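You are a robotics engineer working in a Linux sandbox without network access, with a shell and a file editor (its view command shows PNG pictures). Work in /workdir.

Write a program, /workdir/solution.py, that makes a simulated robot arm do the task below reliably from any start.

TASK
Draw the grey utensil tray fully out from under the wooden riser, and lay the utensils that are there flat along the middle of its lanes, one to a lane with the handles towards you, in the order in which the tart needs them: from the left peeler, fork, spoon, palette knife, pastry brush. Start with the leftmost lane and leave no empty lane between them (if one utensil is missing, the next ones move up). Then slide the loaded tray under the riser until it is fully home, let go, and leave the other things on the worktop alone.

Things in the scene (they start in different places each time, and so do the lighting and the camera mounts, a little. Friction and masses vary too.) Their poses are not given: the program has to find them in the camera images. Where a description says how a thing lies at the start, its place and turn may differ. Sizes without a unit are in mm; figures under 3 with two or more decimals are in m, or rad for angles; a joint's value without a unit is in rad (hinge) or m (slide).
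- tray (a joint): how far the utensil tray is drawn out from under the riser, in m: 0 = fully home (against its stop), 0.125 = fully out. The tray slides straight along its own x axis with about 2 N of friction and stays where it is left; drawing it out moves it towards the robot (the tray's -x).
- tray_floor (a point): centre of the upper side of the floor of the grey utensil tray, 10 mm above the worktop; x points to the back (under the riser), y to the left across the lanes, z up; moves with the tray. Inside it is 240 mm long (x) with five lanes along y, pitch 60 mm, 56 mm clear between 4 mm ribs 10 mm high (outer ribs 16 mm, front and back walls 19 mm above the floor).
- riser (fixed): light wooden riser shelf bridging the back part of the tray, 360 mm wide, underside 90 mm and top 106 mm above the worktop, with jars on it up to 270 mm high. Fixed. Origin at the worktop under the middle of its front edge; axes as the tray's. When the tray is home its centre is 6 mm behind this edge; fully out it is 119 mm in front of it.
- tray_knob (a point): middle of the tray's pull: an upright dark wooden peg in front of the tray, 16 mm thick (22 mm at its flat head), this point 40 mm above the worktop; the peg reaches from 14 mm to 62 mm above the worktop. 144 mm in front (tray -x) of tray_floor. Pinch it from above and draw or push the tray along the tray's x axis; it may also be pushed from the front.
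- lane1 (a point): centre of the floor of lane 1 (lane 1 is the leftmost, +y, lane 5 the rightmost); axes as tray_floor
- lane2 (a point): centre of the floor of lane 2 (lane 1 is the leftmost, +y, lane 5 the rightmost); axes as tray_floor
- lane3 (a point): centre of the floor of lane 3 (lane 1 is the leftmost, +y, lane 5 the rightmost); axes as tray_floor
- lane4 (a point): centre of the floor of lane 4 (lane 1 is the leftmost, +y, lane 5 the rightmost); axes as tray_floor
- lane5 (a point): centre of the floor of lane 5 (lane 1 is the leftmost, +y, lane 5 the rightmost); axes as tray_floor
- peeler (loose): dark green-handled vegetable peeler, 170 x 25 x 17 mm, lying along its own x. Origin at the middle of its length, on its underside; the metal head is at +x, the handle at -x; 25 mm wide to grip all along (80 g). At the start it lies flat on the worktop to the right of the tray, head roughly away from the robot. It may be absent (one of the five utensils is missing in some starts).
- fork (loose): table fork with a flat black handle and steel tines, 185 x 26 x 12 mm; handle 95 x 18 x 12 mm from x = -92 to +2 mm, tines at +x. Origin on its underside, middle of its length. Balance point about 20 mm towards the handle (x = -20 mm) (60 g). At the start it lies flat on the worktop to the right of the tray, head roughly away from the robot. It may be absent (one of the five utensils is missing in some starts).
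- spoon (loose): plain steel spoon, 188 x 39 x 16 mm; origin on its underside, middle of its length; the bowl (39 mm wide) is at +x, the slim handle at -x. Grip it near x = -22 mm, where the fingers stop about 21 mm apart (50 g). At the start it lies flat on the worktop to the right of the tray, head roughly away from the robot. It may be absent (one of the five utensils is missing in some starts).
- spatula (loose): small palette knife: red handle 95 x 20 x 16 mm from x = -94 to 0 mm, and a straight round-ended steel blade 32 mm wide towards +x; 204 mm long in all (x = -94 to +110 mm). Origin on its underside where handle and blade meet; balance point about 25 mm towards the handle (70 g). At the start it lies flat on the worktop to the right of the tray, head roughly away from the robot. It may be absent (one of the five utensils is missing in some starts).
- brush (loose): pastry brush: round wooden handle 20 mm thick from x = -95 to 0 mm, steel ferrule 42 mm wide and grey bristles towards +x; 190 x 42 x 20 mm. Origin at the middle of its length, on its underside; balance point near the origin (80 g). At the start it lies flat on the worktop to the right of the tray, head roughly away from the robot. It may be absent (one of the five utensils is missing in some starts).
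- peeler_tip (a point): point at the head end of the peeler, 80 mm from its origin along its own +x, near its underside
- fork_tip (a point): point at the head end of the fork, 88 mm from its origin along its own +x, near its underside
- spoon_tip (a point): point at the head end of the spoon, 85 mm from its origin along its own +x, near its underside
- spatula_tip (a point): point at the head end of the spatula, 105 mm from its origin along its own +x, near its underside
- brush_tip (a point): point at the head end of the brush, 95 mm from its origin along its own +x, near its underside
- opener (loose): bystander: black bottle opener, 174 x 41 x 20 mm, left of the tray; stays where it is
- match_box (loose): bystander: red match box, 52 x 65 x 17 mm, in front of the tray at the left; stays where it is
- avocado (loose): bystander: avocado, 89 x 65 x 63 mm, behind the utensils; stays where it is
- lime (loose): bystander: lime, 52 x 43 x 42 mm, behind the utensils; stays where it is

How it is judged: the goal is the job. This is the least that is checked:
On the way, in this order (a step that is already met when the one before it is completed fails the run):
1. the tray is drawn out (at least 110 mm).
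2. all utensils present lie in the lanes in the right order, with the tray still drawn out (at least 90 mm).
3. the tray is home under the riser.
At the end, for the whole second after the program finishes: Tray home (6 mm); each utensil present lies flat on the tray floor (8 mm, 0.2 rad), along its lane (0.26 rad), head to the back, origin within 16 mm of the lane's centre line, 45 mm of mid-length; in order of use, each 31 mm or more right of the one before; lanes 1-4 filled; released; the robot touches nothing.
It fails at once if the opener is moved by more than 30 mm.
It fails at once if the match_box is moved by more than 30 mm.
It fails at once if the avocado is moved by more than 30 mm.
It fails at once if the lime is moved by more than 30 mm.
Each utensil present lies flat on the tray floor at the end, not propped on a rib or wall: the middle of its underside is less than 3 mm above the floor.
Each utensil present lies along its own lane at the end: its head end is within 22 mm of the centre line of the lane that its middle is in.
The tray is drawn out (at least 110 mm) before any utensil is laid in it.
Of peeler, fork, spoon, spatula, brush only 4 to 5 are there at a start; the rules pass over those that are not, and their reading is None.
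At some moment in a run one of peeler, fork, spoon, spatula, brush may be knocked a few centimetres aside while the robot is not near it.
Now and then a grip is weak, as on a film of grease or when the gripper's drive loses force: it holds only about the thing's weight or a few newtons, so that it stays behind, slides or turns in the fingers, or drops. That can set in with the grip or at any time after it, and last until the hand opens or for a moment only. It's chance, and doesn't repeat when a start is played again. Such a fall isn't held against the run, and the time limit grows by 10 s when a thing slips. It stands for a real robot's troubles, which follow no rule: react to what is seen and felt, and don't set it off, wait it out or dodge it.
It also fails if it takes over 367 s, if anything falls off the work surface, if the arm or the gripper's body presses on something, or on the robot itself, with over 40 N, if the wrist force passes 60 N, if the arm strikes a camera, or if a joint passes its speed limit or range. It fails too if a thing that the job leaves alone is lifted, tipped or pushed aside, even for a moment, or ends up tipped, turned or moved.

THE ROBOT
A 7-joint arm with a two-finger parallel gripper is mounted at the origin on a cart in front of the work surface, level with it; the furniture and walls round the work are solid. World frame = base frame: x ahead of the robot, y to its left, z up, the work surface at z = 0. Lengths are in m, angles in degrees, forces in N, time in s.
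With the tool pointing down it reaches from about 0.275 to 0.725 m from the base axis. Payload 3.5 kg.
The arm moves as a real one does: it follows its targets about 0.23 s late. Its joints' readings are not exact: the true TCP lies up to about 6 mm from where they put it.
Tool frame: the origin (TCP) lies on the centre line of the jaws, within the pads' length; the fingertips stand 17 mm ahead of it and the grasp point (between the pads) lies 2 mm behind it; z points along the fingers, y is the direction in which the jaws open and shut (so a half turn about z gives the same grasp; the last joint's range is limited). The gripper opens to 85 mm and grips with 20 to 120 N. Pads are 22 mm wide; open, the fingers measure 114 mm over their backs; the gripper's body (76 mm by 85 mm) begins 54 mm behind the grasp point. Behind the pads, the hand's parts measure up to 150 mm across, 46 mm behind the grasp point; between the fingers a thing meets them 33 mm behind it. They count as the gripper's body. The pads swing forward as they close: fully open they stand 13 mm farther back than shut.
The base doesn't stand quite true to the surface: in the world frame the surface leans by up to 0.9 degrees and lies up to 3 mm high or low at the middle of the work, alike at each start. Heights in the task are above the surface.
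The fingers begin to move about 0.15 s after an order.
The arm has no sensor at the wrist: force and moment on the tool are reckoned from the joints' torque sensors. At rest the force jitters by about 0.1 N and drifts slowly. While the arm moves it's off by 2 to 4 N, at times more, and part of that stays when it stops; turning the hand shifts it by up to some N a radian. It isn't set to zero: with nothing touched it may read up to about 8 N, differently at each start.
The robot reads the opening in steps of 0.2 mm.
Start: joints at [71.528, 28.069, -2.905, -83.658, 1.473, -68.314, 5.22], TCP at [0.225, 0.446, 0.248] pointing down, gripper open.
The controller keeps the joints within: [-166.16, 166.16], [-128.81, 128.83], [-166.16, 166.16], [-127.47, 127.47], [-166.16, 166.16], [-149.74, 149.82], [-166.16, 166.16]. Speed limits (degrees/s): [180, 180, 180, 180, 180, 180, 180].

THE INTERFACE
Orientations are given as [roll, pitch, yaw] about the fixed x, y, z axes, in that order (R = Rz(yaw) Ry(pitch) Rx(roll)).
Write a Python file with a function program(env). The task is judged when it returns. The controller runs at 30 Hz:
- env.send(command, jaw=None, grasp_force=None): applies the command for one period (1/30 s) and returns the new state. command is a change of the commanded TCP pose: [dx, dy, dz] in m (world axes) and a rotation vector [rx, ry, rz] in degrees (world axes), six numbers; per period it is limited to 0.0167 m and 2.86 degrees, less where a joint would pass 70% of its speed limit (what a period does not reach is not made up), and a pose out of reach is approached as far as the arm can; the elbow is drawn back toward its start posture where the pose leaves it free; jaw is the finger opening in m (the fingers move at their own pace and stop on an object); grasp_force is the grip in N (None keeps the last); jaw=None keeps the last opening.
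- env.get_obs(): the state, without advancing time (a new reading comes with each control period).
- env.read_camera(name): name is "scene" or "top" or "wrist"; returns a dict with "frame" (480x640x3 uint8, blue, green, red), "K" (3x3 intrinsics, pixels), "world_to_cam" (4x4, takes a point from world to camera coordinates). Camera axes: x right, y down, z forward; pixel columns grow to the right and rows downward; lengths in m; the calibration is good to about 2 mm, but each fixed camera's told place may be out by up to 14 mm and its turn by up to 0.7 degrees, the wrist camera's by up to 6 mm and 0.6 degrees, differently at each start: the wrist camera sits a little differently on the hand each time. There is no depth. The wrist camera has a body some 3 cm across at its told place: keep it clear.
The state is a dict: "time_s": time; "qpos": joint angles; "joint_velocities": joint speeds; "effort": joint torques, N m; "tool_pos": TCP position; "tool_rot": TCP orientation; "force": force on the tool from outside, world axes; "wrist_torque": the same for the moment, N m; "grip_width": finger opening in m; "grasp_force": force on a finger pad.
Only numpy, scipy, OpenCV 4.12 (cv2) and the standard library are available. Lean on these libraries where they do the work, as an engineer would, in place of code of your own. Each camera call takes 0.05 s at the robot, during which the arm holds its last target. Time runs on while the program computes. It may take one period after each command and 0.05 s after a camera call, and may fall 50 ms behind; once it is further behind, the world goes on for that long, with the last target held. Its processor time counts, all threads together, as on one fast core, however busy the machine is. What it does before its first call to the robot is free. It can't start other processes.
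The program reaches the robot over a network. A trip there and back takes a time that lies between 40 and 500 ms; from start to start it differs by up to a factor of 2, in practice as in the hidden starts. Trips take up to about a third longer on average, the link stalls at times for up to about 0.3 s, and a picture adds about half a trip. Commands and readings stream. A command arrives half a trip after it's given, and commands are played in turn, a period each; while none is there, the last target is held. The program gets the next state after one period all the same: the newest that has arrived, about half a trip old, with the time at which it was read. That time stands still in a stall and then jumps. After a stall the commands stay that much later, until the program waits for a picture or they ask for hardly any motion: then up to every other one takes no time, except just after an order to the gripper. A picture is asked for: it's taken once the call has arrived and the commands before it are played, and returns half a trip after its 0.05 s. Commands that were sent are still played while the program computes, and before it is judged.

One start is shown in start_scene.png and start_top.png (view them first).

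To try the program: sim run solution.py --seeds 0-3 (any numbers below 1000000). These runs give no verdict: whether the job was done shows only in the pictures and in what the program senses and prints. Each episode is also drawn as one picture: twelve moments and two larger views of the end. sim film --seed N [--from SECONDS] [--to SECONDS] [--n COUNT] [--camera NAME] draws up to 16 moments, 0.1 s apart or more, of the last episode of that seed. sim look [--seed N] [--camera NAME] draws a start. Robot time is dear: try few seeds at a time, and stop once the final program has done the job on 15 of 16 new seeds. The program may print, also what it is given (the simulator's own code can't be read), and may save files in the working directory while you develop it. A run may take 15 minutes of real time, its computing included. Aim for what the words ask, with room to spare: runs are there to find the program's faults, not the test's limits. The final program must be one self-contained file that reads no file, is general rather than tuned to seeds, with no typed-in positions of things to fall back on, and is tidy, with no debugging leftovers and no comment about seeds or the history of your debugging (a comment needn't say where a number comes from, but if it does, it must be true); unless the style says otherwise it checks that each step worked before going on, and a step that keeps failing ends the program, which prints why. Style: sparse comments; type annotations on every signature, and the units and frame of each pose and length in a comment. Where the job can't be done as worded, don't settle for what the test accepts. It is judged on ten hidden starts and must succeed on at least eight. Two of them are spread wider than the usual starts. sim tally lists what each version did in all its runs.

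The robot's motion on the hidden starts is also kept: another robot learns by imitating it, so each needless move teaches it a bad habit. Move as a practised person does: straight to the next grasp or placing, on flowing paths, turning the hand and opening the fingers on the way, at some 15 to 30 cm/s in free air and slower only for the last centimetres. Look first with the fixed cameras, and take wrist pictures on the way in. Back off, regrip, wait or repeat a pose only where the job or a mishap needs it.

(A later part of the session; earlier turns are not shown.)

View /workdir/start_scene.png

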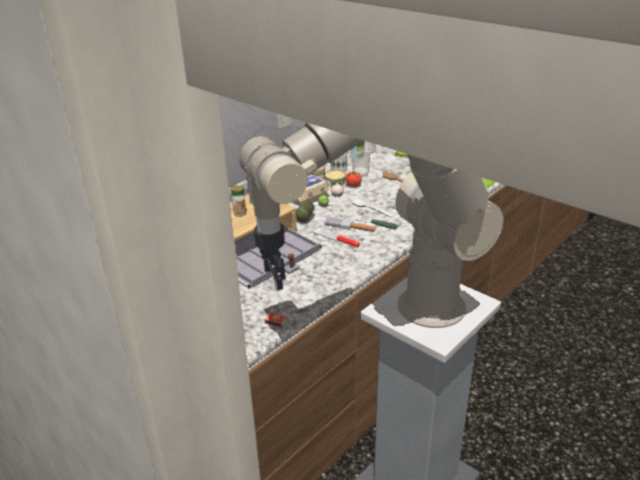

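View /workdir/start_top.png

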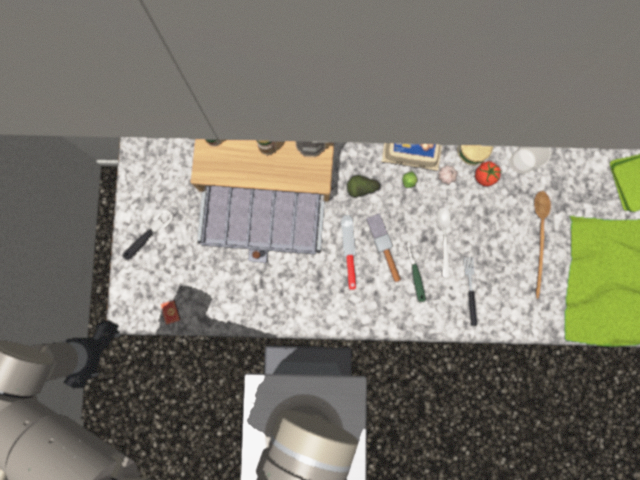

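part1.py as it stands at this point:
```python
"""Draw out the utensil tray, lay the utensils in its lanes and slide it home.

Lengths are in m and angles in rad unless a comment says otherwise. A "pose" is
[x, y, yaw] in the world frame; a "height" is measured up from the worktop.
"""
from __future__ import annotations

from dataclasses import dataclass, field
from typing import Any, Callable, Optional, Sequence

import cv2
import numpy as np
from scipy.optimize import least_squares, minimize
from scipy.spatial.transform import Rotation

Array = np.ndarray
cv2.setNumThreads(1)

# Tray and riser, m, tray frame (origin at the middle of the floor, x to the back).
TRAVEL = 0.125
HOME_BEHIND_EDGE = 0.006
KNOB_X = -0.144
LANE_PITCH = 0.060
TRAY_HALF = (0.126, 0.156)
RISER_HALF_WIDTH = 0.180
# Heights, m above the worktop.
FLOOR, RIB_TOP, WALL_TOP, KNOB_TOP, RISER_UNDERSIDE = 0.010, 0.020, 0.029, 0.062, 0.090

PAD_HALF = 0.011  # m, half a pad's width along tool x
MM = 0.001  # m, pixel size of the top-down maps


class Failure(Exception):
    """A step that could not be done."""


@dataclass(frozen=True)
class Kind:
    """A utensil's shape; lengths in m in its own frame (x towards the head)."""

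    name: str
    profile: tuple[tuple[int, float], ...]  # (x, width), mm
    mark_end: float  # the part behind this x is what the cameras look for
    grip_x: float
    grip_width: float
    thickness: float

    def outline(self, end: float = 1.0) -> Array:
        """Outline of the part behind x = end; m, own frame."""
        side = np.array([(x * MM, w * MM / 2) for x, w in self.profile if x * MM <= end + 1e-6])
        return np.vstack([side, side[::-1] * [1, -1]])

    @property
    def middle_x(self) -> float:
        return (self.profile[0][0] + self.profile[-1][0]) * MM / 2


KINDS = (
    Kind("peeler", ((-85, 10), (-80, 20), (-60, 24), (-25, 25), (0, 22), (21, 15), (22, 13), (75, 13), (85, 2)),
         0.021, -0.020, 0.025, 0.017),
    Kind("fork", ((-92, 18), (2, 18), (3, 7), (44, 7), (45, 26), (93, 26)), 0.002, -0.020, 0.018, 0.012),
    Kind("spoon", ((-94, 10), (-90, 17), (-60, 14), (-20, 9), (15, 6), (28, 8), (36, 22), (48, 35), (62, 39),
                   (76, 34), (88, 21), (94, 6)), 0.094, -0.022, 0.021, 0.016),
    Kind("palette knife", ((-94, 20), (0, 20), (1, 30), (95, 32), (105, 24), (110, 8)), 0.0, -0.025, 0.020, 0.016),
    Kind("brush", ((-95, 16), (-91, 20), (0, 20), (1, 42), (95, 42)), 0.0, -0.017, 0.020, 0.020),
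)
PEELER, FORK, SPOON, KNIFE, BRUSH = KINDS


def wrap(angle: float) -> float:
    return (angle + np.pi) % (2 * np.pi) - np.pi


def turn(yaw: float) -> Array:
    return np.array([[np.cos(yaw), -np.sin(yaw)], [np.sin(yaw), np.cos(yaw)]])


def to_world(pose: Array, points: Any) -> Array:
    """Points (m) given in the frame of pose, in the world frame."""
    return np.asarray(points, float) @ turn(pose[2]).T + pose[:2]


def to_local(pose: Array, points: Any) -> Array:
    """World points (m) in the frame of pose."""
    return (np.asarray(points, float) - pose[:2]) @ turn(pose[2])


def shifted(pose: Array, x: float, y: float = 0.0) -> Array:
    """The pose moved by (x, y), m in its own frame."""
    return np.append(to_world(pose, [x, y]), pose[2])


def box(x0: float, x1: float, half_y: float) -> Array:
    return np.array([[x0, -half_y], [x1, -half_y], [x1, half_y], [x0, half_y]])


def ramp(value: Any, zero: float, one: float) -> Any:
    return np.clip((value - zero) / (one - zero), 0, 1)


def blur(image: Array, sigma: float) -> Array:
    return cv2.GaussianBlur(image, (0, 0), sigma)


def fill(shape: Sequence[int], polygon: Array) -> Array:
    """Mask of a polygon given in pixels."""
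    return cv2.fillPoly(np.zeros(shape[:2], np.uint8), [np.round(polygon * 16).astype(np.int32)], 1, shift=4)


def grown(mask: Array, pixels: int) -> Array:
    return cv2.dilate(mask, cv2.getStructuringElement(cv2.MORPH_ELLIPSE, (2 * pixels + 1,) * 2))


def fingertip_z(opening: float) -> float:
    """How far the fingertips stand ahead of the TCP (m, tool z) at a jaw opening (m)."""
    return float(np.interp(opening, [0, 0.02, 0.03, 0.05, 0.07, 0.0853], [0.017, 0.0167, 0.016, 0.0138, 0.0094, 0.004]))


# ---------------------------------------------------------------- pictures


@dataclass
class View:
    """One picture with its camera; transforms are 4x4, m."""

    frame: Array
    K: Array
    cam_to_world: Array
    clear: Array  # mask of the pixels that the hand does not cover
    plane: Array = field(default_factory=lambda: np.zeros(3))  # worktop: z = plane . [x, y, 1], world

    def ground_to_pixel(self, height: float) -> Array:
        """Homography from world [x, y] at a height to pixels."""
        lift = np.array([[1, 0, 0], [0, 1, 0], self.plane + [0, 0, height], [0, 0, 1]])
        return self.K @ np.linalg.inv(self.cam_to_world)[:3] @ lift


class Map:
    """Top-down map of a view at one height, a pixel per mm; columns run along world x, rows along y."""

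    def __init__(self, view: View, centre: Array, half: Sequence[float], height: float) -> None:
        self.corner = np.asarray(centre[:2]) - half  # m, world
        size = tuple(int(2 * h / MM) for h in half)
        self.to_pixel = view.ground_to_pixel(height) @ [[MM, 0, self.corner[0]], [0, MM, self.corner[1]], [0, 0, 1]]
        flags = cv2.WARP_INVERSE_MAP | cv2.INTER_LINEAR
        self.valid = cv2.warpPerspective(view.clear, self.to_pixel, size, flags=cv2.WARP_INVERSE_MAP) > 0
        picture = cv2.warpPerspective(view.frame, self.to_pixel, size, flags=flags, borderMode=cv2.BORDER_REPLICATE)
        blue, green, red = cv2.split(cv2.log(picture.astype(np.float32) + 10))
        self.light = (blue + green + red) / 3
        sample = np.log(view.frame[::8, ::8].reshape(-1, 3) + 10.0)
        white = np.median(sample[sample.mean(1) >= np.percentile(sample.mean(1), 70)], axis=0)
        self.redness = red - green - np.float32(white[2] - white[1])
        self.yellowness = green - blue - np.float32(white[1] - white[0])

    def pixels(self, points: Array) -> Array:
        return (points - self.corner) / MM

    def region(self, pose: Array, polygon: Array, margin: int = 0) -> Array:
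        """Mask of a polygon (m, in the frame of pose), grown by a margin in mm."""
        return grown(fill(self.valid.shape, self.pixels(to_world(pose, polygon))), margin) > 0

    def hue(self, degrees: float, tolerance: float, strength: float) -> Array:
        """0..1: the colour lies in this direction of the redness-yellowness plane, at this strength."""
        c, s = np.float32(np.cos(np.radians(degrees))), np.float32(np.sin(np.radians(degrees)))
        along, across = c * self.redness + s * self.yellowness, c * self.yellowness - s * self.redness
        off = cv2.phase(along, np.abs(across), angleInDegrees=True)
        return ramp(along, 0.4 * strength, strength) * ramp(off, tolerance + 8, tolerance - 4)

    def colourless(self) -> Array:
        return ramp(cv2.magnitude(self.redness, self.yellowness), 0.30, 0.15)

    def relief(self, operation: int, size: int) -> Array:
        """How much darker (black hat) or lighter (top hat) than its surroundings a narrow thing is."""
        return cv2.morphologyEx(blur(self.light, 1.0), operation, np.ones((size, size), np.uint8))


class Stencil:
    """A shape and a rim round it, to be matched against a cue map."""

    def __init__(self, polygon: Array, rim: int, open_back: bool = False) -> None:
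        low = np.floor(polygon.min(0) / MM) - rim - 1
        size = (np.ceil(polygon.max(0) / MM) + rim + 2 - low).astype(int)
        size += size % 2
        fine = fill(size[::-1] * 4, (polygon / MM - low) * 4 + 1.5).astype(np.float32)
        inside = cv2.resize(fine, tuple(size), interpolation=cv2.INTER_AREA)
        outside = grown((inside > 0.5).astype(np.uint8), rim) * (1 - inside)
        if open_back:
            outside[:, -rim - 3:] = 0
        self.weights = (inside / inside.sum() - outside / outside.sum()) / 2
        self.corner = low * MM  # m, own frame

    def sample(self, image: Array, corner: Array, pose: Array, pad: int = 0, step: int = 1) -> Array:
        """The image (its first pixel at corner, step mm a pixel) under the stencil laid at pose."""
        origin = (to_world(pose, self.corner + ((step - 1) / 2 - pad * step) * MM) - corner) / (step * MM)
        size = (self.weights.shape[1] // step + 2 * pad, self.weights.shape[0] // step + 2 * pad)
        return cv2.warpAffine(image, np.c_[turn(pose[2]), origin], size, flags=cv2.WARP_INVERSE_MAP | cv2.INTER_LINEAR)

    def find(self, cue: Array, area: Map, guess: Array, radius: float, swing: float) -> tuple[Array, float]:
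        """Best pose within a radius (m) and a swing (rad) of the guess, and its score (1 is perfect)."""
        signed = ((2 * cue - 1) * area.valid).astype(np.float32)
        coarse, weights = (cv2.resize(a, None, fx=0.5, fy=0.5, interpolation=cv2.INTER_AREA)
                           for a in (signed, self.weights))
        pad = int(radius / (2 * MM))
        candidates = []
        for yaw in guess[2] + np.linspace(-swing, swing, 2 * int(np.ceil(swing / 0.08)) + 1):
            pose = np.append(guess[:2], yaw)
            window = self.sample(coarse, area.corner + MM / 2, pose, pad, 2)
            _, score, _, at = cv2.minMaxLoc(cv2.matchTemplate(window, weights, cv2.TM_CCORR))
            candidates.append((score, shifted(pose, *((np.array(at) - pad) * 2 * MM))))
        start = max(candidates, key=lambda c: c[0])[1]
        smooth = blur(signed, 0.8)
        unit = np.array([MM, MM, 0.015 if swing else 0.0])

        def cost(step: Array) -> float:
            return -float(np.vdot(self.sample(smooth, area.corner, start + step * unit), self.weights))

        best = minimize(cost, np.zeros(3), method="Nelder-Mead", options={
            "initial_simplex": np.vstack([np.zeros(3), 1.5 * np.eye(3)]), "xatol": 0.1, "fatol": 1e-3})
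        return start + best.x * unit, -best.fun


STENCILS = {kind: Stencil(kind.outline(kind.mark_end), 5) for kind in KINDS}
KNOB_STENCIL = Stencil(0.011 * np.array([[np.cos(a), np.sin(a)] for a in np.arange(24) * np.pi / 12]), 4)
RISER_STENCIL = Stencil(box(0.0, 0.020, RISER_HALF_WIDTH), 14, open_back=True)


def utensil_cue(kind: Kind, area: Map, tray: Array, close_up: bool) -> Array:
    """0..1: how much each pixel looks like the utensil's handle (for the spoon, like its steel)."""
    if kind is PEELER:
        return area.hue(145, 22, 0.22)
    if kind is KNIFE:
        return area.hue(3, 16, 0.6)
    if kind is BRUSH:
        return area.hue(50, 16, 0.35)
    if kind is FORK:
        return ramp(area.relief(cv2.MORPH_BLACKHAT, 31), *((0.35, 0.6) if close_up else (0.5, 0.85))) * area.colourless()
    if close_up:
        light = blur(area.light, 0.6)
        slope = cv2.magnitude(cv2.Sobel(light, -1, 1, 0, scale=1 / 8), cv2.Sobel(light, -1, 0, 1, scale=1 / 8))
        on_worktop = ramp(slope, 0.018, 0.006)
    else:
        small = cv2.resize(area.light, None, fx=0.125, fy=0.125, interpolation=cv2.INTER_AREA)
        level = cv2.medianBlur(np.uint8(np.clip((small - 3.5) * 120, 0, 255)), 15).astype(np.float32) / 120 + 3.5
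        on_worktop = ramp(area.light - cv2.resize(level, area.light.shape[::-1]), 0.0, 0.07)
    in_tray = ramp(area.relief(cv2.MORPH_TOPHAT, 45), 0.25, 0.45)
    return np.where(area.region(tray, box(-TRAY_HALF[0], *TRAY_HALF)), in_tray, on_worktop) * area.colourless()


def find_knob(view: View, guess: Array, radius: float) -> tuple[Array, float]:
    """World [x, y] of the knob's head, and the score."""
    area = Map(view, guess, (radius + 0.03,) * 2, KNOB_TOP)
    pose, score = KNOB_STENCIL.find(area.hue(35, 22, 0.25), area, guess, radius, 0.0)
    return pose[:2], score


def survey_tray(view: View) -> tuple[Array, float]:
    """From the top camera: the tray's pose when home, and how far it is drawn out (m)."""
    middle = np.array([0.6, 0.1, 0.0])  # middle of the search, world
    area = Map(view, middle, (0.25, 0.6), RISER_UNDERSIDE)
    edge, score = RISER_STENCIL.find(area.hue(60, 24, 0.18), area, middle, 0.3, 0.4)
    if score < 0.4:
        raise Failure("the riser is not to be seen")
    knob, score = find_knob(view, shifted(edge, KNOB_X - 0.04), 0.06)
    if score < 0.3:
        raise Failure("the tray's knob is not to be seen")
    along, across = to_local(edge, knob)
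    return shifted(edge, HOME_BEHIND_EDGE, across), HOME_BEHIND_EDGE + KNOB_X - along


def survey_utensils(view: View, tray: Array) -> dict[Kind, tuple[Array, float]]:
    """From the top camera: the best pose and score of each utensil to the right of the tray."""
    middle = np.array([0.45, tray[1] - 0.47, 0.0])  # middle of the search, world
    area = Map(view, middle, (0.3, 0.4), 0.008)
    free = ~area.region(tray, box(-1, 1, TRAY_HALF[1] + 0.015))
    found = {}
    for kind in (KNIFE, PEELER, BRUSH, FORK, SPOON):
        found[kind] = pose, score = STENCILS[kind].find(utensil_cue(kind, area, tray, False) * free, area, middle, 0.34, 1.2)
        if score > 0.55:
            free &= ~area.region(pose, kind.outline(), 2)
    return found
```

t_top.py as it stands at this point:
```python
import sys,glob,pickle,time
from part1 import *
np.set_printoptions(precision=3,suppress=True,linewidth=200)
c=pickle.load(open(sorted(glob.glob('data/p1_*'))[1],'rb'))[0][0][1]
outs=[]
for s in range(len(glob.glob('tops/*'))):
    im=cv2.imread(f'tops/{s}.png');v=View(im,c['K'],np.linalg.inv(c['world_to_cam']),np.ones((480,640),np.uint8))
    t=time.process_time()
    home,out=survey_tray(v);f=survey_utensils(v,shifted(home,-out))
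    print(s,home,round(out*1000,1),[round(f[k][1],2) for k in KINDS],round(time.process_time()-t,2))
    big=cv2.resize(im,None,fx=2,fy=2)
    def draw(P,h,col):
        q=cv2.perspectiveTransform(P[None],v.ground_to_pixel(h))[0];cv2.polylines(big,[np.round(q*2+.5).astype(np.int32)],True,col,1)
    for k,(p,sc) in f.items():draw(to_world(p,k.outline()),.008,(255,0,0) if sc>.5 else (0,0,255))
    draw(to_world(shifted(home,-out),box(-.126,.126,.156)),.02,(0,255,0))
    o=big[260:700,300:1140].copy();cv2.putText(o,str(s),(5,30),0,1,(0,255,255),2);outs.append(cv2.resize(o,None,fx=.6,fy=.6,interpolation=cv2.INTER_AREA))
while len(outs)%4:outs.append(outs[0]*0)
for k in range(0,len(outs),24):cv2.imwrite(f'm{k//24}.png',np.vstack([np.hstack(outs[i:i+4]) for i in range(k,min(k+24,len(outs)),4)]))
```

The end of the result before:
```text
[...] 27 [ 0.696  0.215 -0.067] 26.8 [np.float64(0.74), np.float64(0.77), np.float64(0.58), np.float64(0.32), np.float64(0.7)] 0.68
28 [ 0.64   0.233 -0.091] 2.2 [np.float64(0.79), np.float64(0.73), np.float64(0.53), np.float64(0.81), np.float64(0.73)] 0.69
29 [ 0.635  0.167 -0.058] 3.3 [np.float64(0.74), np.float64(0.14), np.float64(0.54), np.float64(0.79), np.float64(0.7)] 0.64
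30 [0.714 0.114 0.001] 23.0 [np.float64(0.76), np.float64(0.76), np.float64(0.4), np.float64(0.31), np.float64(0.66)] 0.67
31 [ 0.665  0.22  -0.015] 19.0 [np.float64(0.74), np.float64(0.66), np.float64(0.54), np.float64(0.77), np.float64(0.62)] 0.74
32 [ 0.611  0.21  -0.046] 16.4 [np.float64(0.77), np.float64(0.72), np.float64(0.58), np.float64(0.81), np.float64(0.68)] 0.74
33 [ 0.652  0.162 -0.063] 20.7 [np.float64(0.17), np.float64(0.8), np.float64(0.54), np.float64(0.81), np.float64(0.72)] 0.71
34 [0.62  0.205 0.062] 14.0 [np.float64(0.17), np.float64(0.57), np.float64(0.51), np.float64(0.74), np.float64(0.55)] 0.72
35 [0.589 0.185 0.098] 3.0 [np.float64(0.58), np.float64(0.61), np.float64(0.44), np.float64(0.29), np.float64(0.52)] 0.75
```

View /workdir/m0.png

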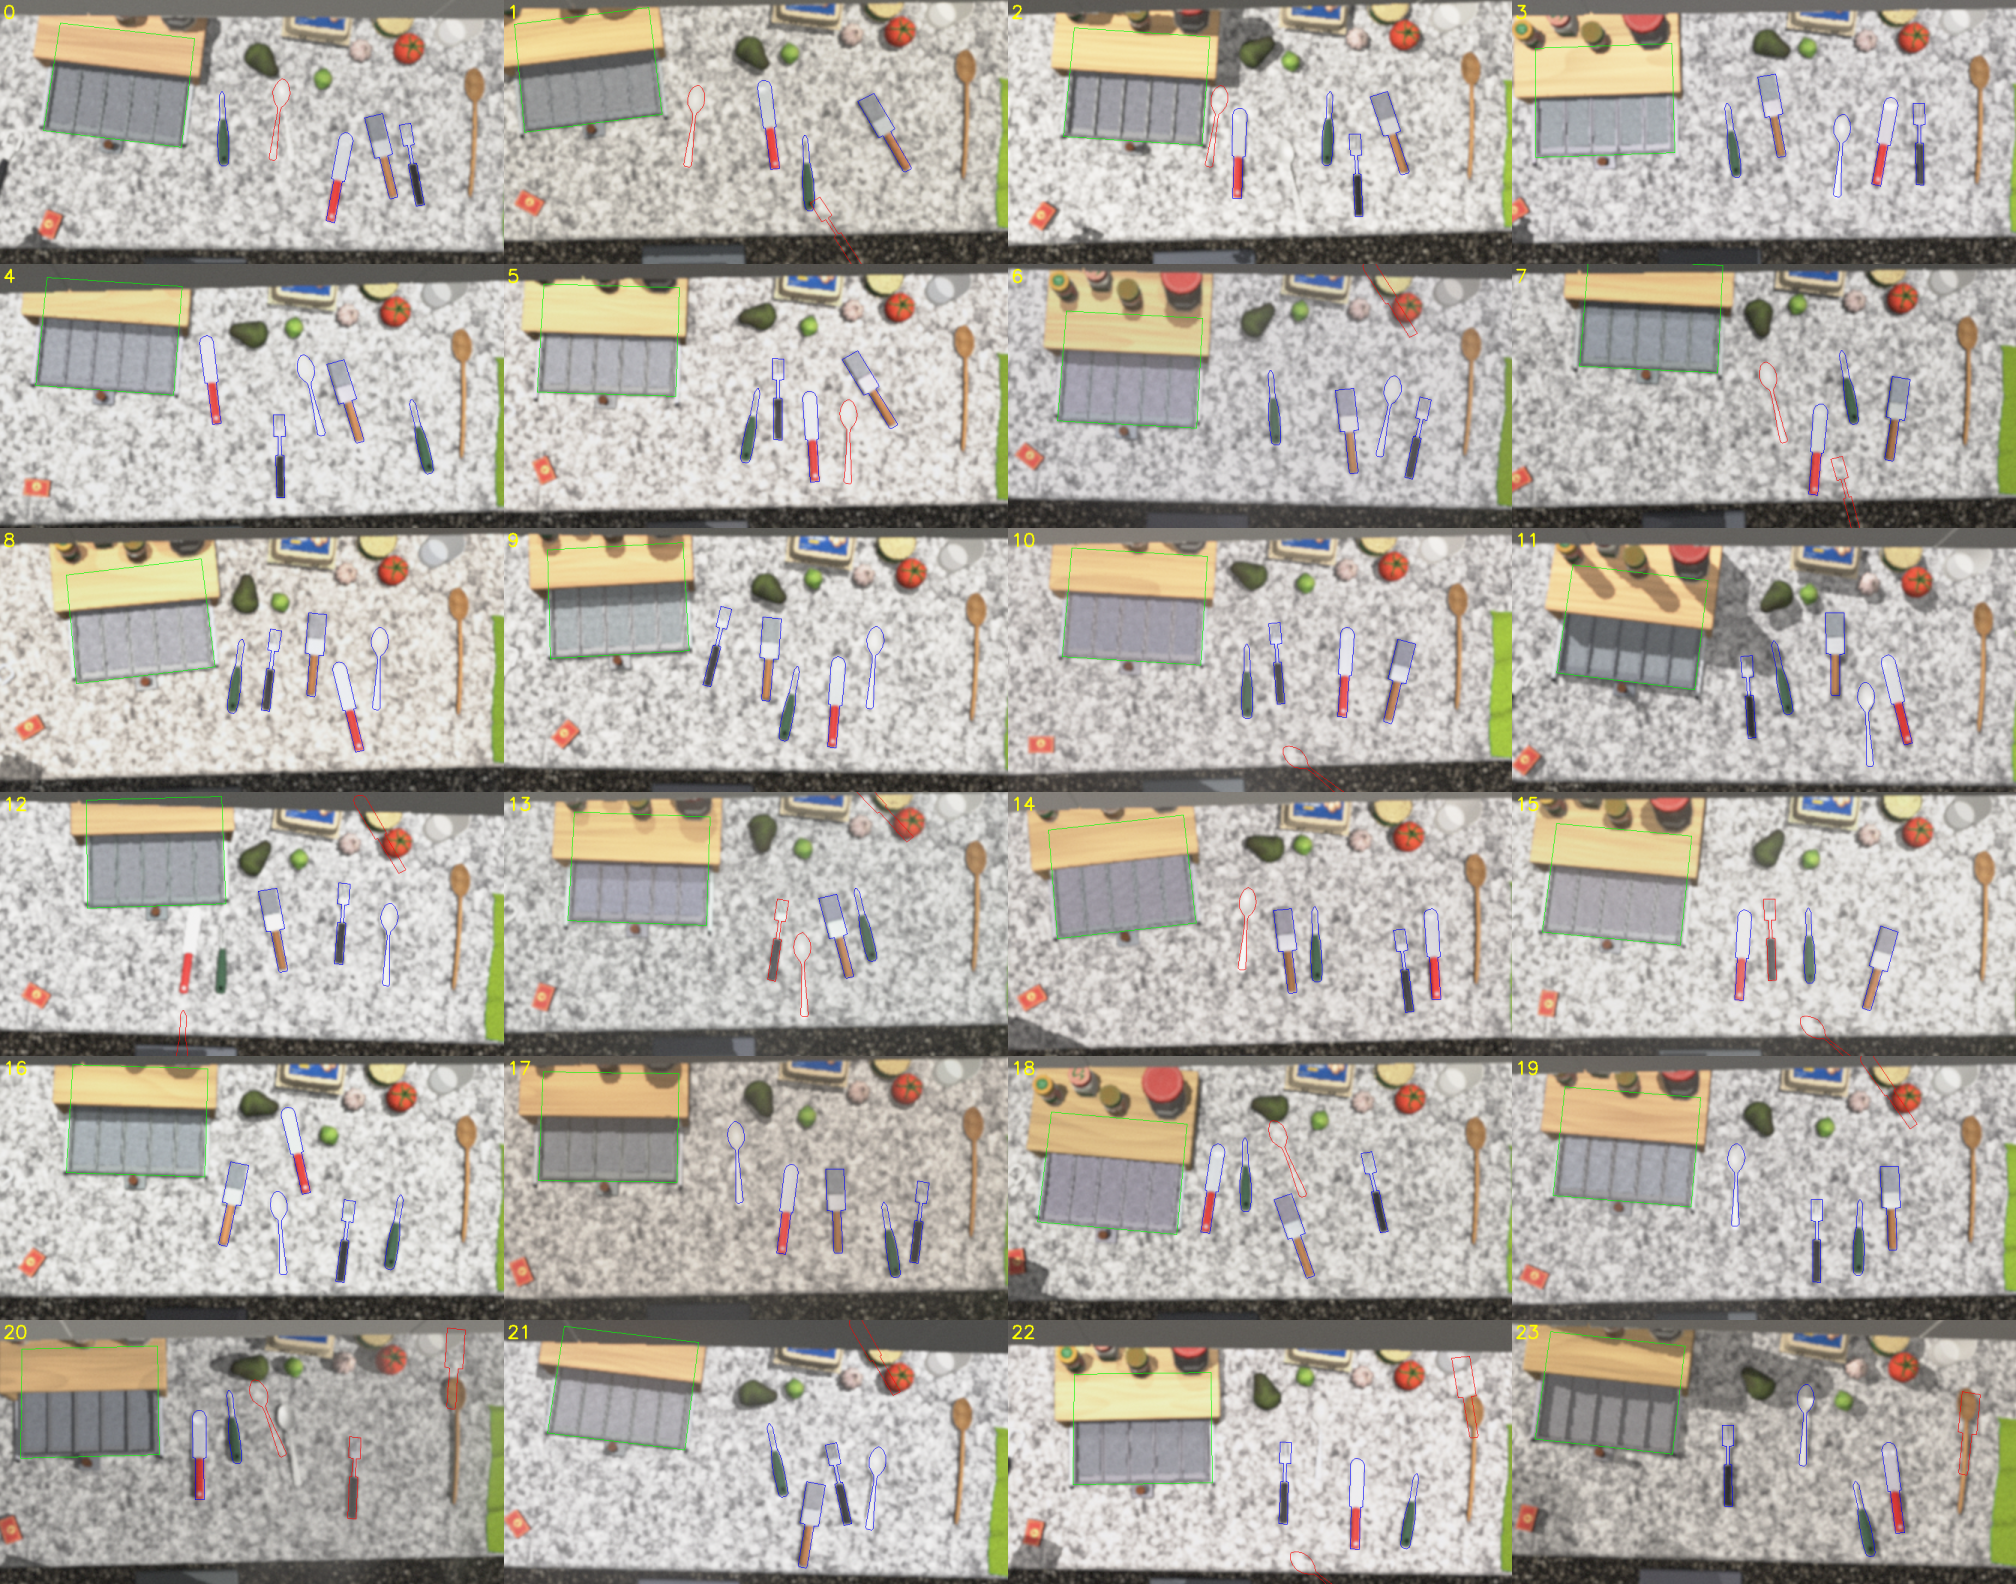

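```bash
cd /workdir; python3 -c "
import cv2,numpy as np
c=[cv2.resize(cv2.imread(f'tops/{i}.png')[120:350,150:570],None,fx=2.3,fy=2.3,interpolation=cv2.INTER_CUBIC) for i in (2,12,18,20,22,15)]
cv2.imwrite('m.png',np.vstack([np.hstack(c[i:i+2]) for i in range(0,6,2)]))
"; python3 t_top.py | tail -12 | sed 's/np.float64//g';  (for s in $(seq 48 99); do p=$(sim look --seed $s --camera top | awk '{print $2}'); mv $p tops/$s.png; done > /dev/null 2>&1 &)
```

View /workdir/m.png

View /workdir/m1.png

```text
32 [ 0.611  0.21  -0.046] 16.4 [(0.77), (0.72), (0.58), (0.81), (0.68)] 0.81
33 [ 0.652  0.162 -0.063] 20.7 [(0.17), (0.8), (0.54), (0.81), (0.72)] 0.78
34 [0.62  0.205 0.062] 14.0 [(0.17), (0.57), (0.51), (0.74), (0.55)] 0.8
35 [0.589 0.185 0.098] 3.0 [(0.58), (0.61), (0.44), (0.29), (0.52)] 0.79
36 [ 0.647  0.185 -0.015] 19.0 [(0.65), (0.72), (0.51), (0.3), (0.55)] 0.84
37 [0.684 0.116 0.029] 8.9 [(0.72), (0.14), (0.5), (0.81), (0.67)] 0.84
38 [0.611 0.109 0.031] 28.7 [(0.63), (0.69), (0.54), (0.8), (0.36)] 0.8
39 [ 0.662  0.252 -0.029] 16.9 [(0.17), (0.78), (0.51), (0.77), (0.7)] 0.8
40 [ 0.681  0.114 -0.128] 21.0 [(0.66), (0.12), (0.53), (0.81), (0.55)] 0.8
41 [0.608 0.127 0.073] 25.2 [(0.66), (0.6), (0.53), (0.79), (0.33)] 0.81
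42 [0.615 0.214 0.019] 1.9 [(0.17), (0.45), (0.52), (0.8), (0.54)] 0.79
43 [0.642 0.179 0.102] 16.5 [(0.75), (0.74), (0.49), (0.79), (0.39)] 0.8
```

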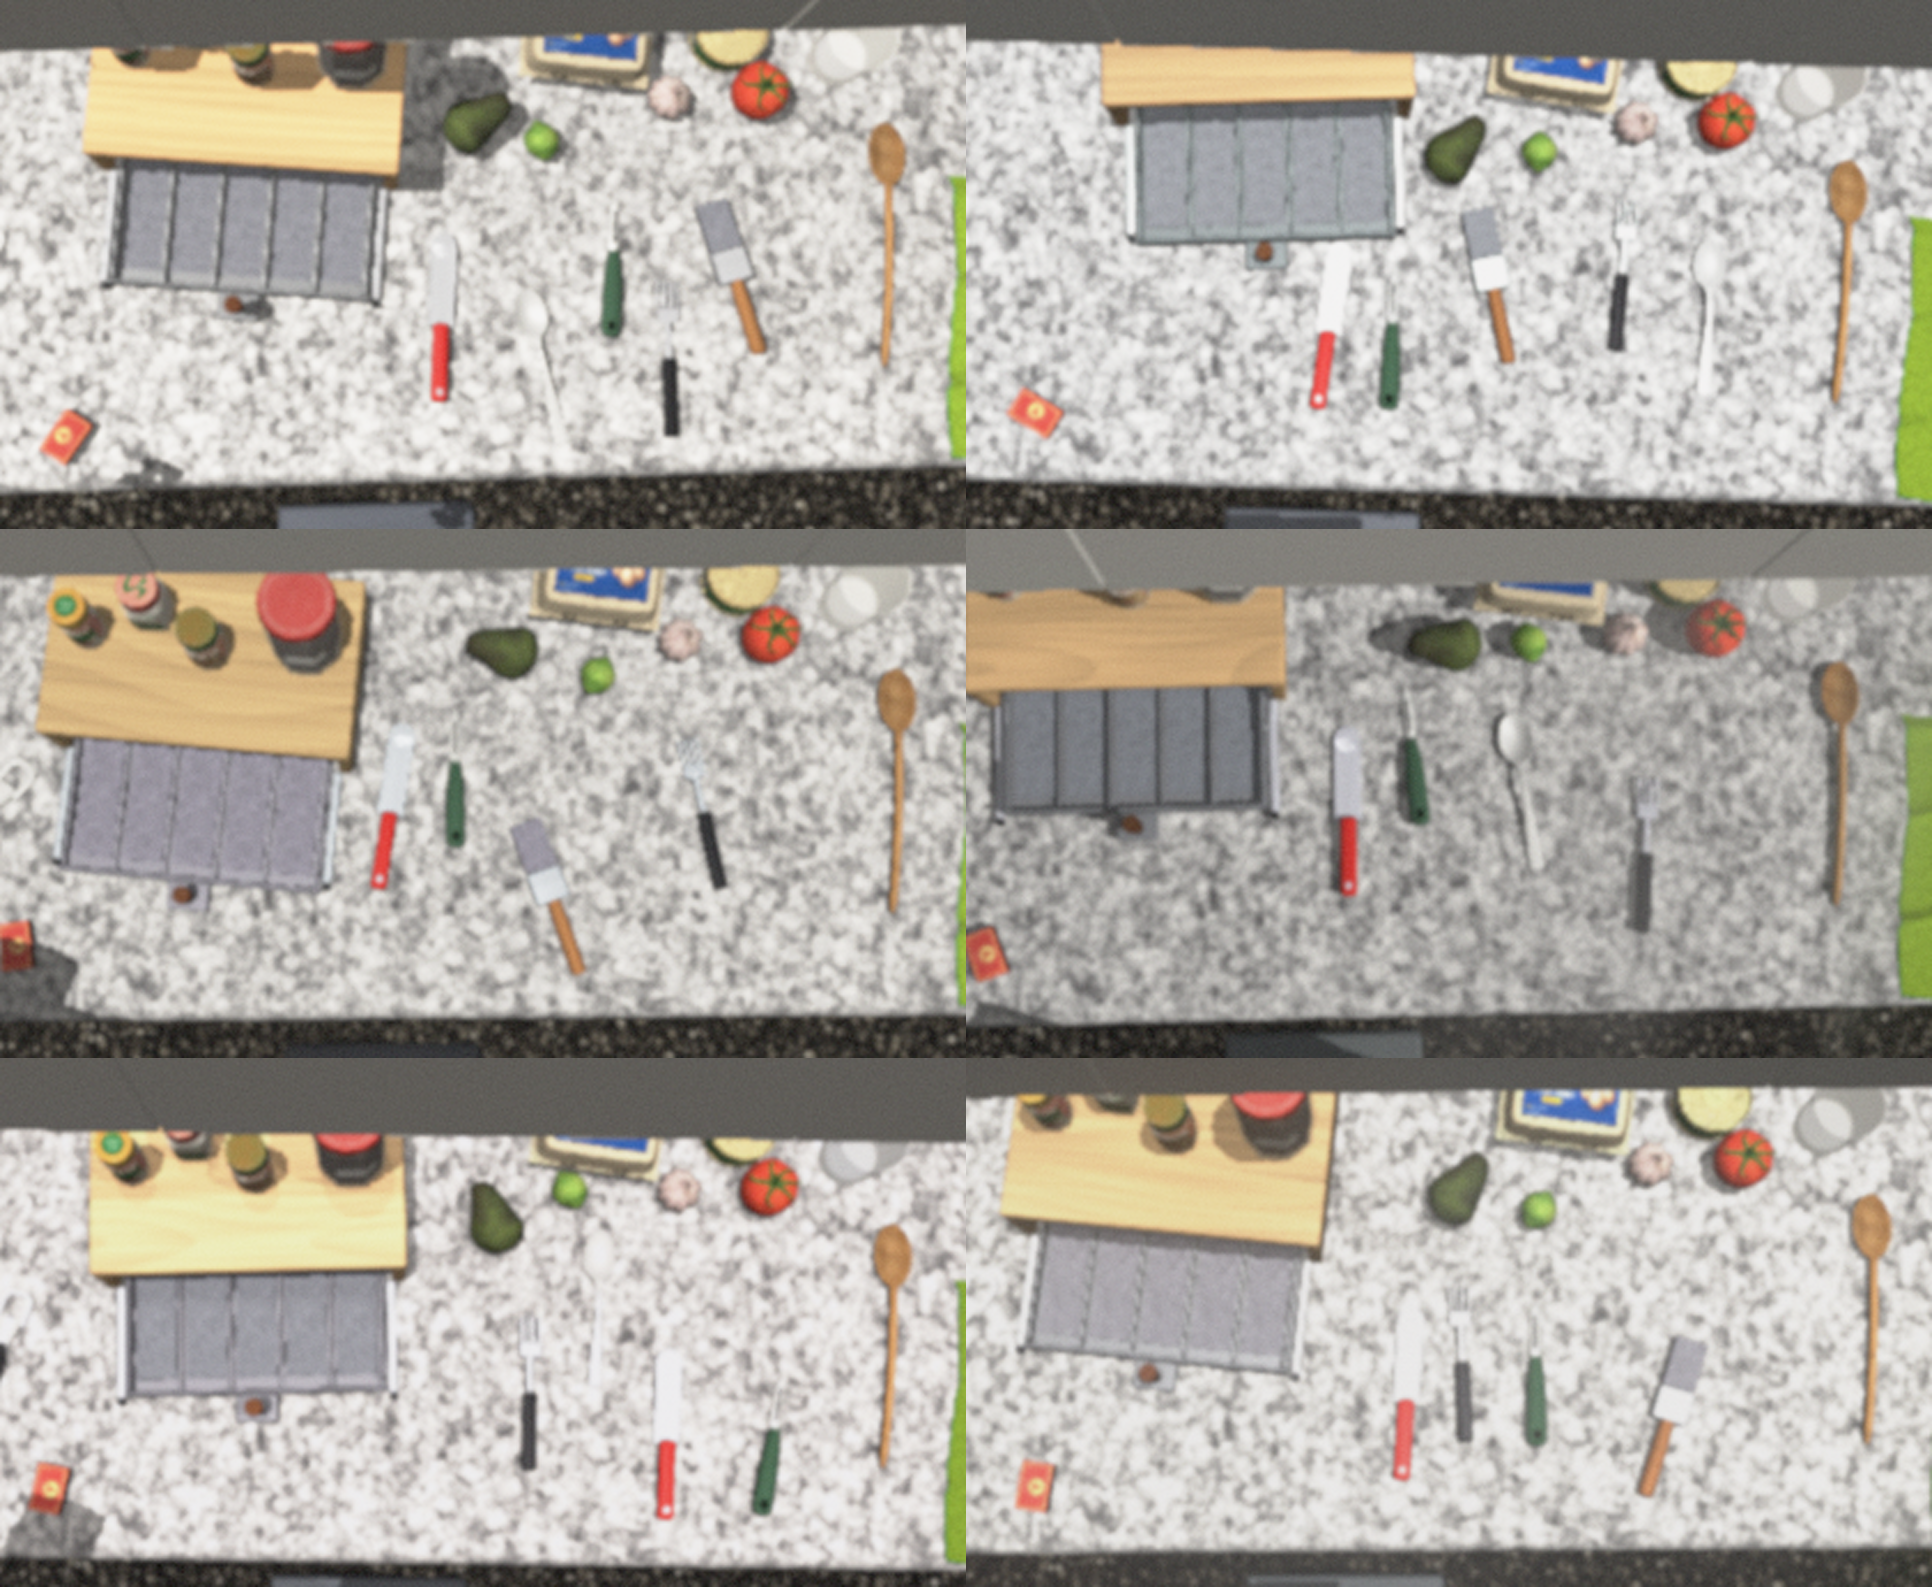

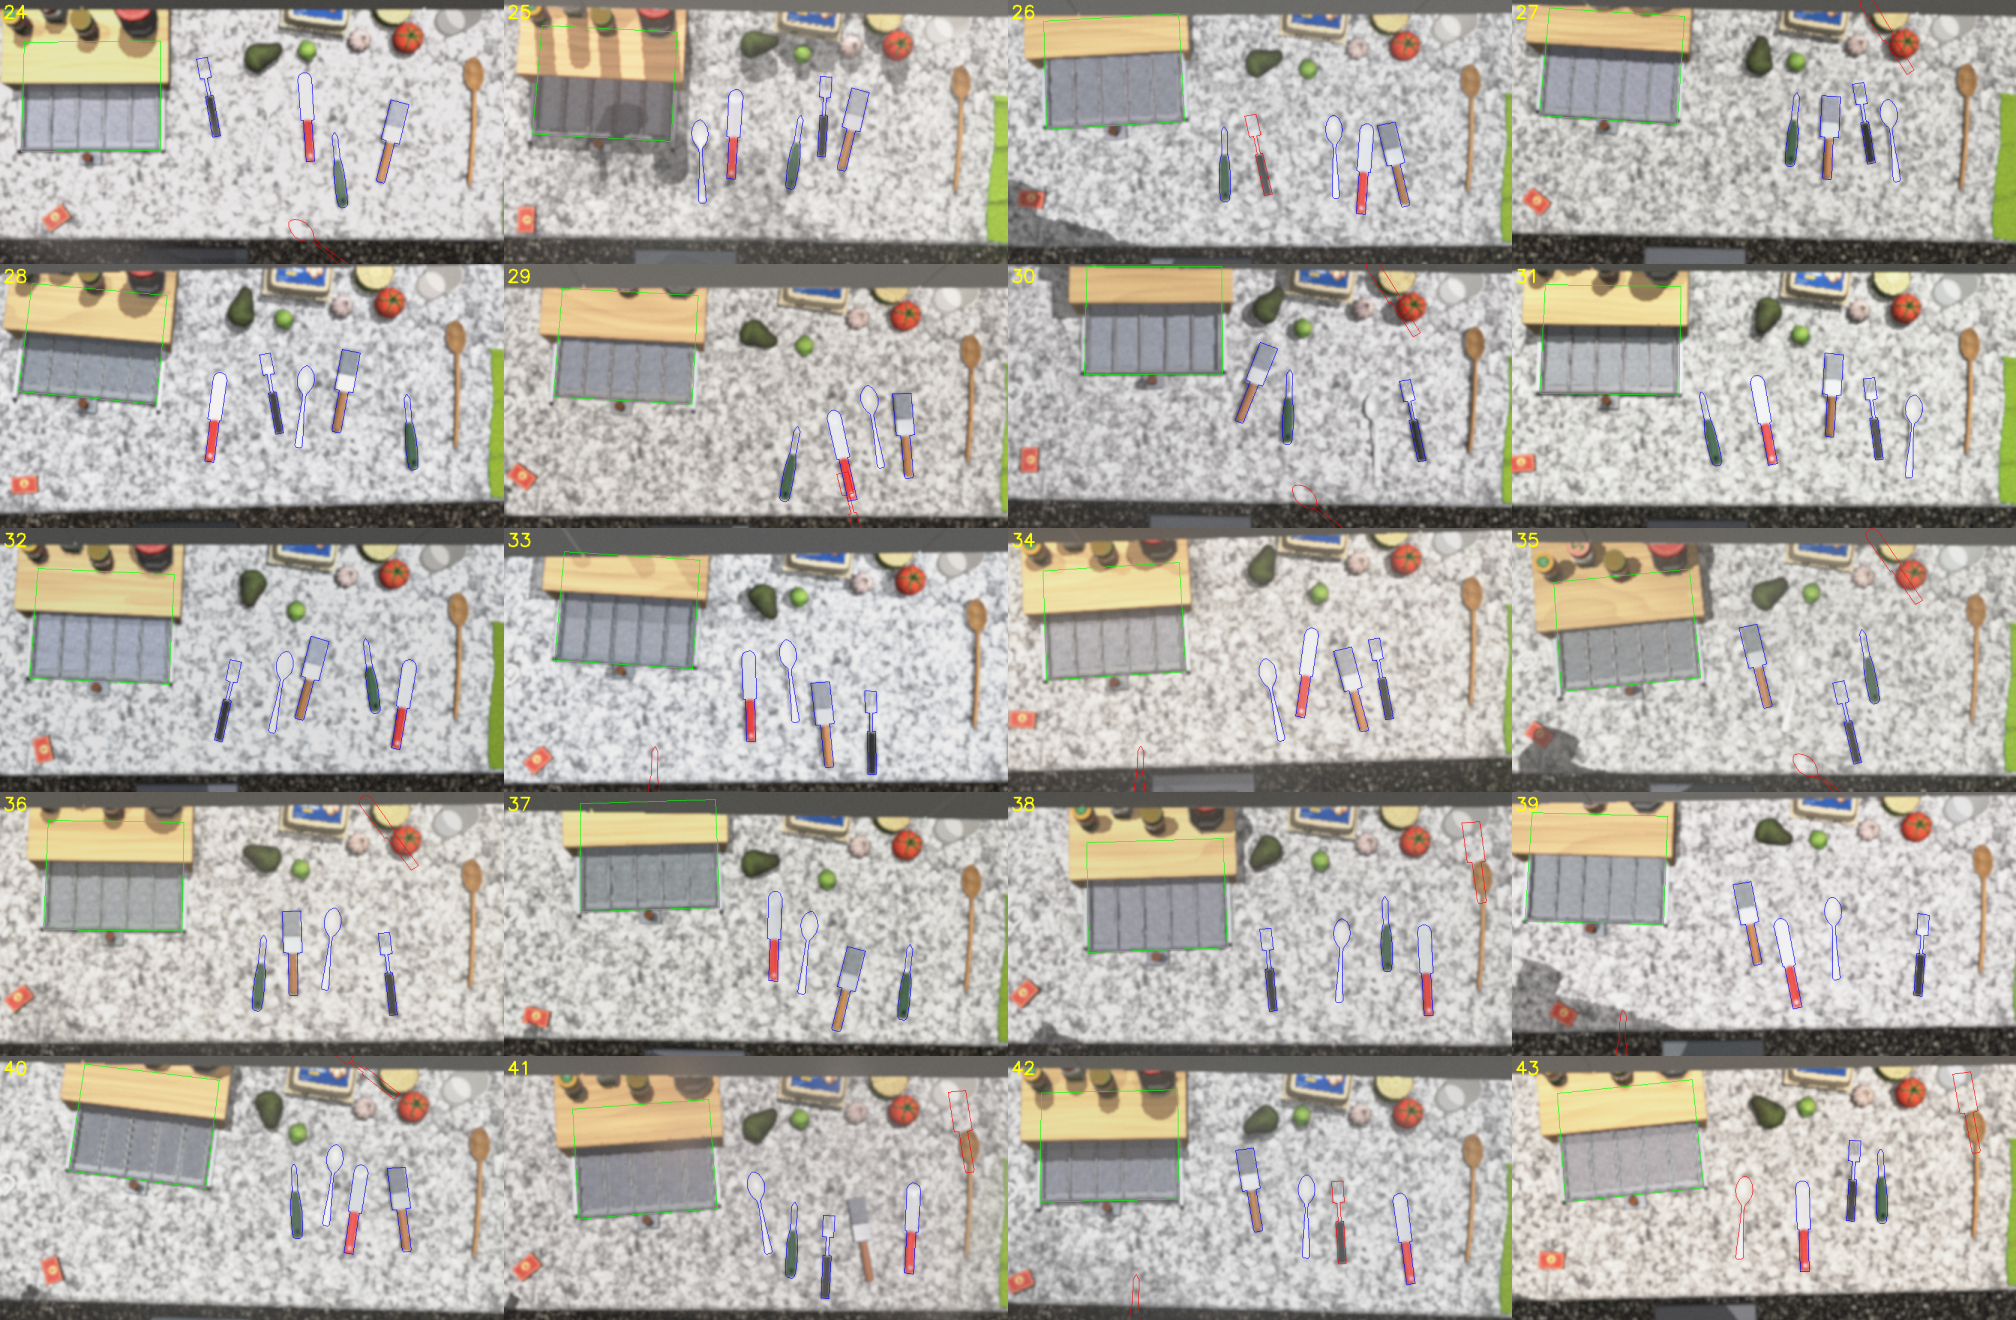

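```bash
cd /workdir; python3 - <<'E'
s=open('part1.py').read()
s=s.replace('''        return ramp(along, 0.4 * strength, strength) * ramp(off, tolerance + 8, tolerance - 4)
''','''        return standing_out(along * ramp(off, tolerance + 8, tolerance - 4), strength)
''').replace('''at this strength."""''','''at least this strongly."""''')
s=s.replace('''def fingertip_z(''','''def standing_out(contrast: Array, least: float) -> Array:
    """0..1: contrast as a share of the strongest nearby, so that haze and shade drop out."""
    nearby = cv2.dilate(cv2.blur(contrast, (5, 5)), np.ones((15, 15), np.uint8))
    return ramp(contrast / np.maximum(nearby, least), 0.3, 0.65)


def fingertip_z(''')
a=s.index('def utensil_cue');b=s.index('def find_knob')
s=s[:a]+'''def utensil_cue(kind: Kind, area: Map, tray: Array, close_up: bool) -> Array:
    """0..1: how much each pixel looks like the utensil's handle (for the spoon, like its steel)."""
    if kind is PEELER:
        return area.hue(145, 24, 0.16)
    if kind is KNIFE:
        return area.hue(3, 16, 0.4)
    if kind is BRUSH:
        return area.hue(50, 18, 0.22)
    if kind is FORK:
        dark = area.relief(cv2.MORPH_BLACKHAT, 31) - 0.15 if close_up else area.level() - area.light
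        return standing_out(dark * area.colourless(), 0.5)
    if not close_up:
        slope = np.abs(cv2.Sobel(blur(area.light, 1.0), -1, 1, 0, scale=1 / 8))
        return ramp(area.light - area.level(), -0.04, 0.04) * ramp(slope, 0.008, 0.002) * area.colourless()
    light = blur(area.light, 0.6)
    slope = cv2.magnitude(cv2.Sobel(light, -1, 1, 0, scale=1 / 8), cv2.Sobel(light, -1, 0, 1, scale=1 / 8))
    in_tray = ramp(area.relief(cv2.MORPH_TOPHAT, 45), 0.25, 0.45)
    return np.where(area.region(tray, box(-TRAY_HALF[0], *TRAY_HALF)), in_tray, ramp(slope, 0.018, 0.006)) * area.colourless()


'''+s[b:]
s=s.replace('''    def relief(self''','''    def level(self) -> Array:
        """The median lightness over a hand's breadth."""
        small = cv2.resize(self.light, None, fx=0.125, fy=0.125, interpolation=cv2.INTER_AREA)
        median = cv2.medianBlur(np.uint8(np.clip((small - 3.5) * 120, 0, 255)), 13).astype(np.float32)
        return cv2.resize(median / 120 + 3.5, self.light.shape[::-1])

    def relief(self''')
s=s.replace('area.hue(60, 24, 0.18)','area.hue(65, 32, 0.18)')
a=s.index('def survey_utensils')
s=s[:a]+'''def survey_utensils(view: View, tray: Array) -> dict[Kind, tuple[Array, float]]:
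    """From the top camera: the best pose and score of each utensil beside the tray."""
    middle = np.array([0.45, tray[1] - 0.36, 0.0])  # middle of the search, world
    area = Map(view, middle, (0.28, 0.42), 0.008)
    level = area.level()
    free = (level > np.percentile(level, 70) - 0.45) & ~area.region(tray, box(-TRAY_HALF[0], 1, TRAY_HALF[1]), 10)
    found = {}
    for kind in (KNIFE, PEELER, BRUSH, FORK, SPOON):
        found[kind] = pose, score = STENCILS[kind].find(utensil_cue(kind, area, tray, False) * free, area, middle, 0.36, 0.9)
        if score > 0.55:
            free &= ~area.region(pose, kind.outline(), 2)
    return found
'''
open('part1.py','w').write(s)
E
sed -i 's/\[round(f\[k\]\[1\],2) for k in KINDS\]/np.array([round(f[k][1],2) for k in KINDS])/; s/sc>.5/sc>(.5 if k is not SPOON else .3)/' t_top.py; python3 t_top.py
```

```text
0 [ 0.651  0.169 -0.123] 25.8 [0.74 0.79 0.39 0.78 0.71] 0.83
1 [0.674 0.257 0.125] 12.7 [0.73 0.45 0.51 0.8  0.66] 0.84
2 [ 0.638  0.149 -0.072] 16.1 [0.71 0.78 0.31 0.78 0.71] 0.85
3 [0.591 0.234 0.033] 0.7 [0.68 0.77 0.46 0.79 0.65] 0.77
4 [ 0.675  0.195 -0.074] 20.0 [0.74 0.79 0.52 0.77 0.7 ] 0.86
5 [ 0.646  0.205 -0.038] -0.2 [0.68 0.77 0.5  0.77 0.66] 0.73
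6 [ 0.606  0.165 -0.052] 28.3 [0.69 0.82 0.44 0.3  0.65] 0.77
7 [ 0.714  0.127 -0.055] 11.8 [0.74 0.3  0.4  0.82 0.7 ] 0.81
8 [0.632 0.126 0.092] 25.6 [0.68 0.76 0.51 0.78 0.61] 0.82
9 [0.675 0.188 0.055] 20.6 [0.69 0.78 0.49 0.76 0.67] 0.85
10 [ 0.654  0.155 -0.061] 13.9 [0.73 0.79 0.28 0.77 0.66] 0.81
11 [ 0.598  0.169 -0.121] 5.3 [0.75 0.75 0.44 0.79 0.73] 0.78
12 [0.71  0.093 0.025] 27.1 [0.69 0.8  0.56 0.76 0.63] 0.69
13 [ 0.646  0.136 -0.038] 2.9 [0.77 0.75 0.48 0.28 0.7 ] 0.82
14 [0.648 0.19  0.112] 22.4 [0.76 0.83 0.47 0.8  0.68] 0.78
15 [ 0.628  0.203 -0.099] 19.0 [0.75 0.79 0.33 0.82 0.65] 0.83
16 [ 0.689  0.131 -0.034] 17.0 [0.74 0.8  0.53 0.78 0.71] 0.8
17 [ 0.667  0.206 -0.015] 9.5 [0.76 0.82 0.45 0.81 0.68] 0.82
18 [ 0.578  0.202 -0.091] 27.2 [0.68 0.78 0.25 0.72 0.66] 0.76
19 [ 0.619  0.182 -0.087] 7.0 [0.72 0.8  0.48 0.3  0.71] 0.75
20 [0.645 0.242 0.021] 13.6 [0.74 0.52 0.29 0.79 0.35] 0.8
21 [ 0.683  0.171 -0.126] 18.0 [0.72 0.79 0.51 0.28 0.71] 0.78
22 [0.581 0.141 0.022] 10.2 [0.69 0.77 0.41 0.77 0.32] 0.82
23 [ 0.67   0.219 -0.111] 17.0 [0.75 0.66 0.43 0.78 0.26] 0.76
24 [0.616 0.236 0.   ] 16.9 [0.73 0.79 0.45 0.8  0.71] 0.76
25 [ 0.629  0.214 -0.054] -0.3 [0.72 0.8  0.41 0.81 0.65] 0.75
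26 [0.681 0.207 0.055] 23.6 [0.68 0.8  0.47 0.8  0.69] 0.69
27 [ 0.696  0.215 -0.067] 27.1 [0.7  0.79 0.51 0.31 0.71] 0.78
28 [ 0.64   0.233 -0.091] 2.6 [0.76 0.82 0.49 0.79 0.73] 0.8
29 [ 0.635  0.167 -0.057] 3.5 [0.7  0.28 0.49 0.78 0.73] 0.79
30 [ 0.715  0.114 -0.   ] 24.0 [0.74 0.67 0.3  0.26 0.7 ] 0.78
31 [ 0.666  0.219 -0.015] 19.0 [0.71 0.82 0.48 0.79 0.63] 0.73
32 [ 0.612  0.21  -0.047] 17.1 [0.73 0.75 0.54 0.78 0.69] 0.75
33 [ 0.653  0.162 -0.063] 21.4 [0.17 0.77 0.55 0.79 0.72] 0.74
34 [0.62  0.205 0.063] 14.5 [0.17 0.82 0.51 0.81 0.62] 0.75
35 [0.589 0.185 0.099] 2.7 [0.72 0.78 0.34 0.3  0.64] 0.9
36 [ 0.647  0.185 -0.016] 19.9 [0.71 0.83 0.51 0.33 0.6 ] 0.75
37 [0.684 0.115 0.029] 9.0 [0.69 0.32 0.47 0.79 0.68] 0.8
38 [0.611 0.109 0.031] 28.9 [0.72 0.8  0.52 0.8  0.55] 0.75
39 [ 0.662  0.252 -0.03 ] 17.3 [0.17 0.81 0.5  0.78 0.7 ] 0.74
40 [ 0.681  0.114 -0.127] 21.2 [0.72 0.54 0.47 0.83 0.61] 0.74
41 [0.609 0.127 0.072] 25.6 [0.71 0.81 0.42 0.82 0.71] 0.71
42 [0.616 0.213 0.018] 2.0 [0.16 0.79 0.48 0.83 0.6 ] 0.75
43 [0.643 0.178 0.101] 16.8 [0.72 0.79 0.46 0.79 0.29] 0.68
44 [0.631 0.205 0.129] 4.9 [0.78 0.37 0.52 0.77 0.73] 0.68
45 [0.655 0.204 0.087] 16.3 [0.72 0.78 0.21 0.8  0.72] 0.7
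46 [0.61  0.223 0.043] 29.3 [0.74 0.81 0.43 0.79 0.51] 0.75
47 [ 0.697  0.201 -0.06 ] 30.5 [0.7  0.79 0.47 0.81 0.67] 0.76
48 [0.613 0.131 0.068] 18.0 [0.73 0.76 0.3  0.79 0.64] 0.76
49 [ 0.606  0.195 -0.13 ] 26.6 [0.75 0.82 0.42 0.78 0.7 ] 0.74
50 [0.628 0.193 0.097] 6.4 [0.73 0.75 0.53 0.78 0.68] 0.8
51 [ 0.694  0.162 -0.03 ] 12.0 [0.68 0.76 0.3  0.79 0.59] 0.76
52 [ 0.588  0.215 -0.111] 15.8 [0.72 0.74 0.48 0.79 0.73] 0.78
53 [0.652 0.141 0.092] 4.1 [0.73 0.8  0.52 0.8  0.72] 0.86
```

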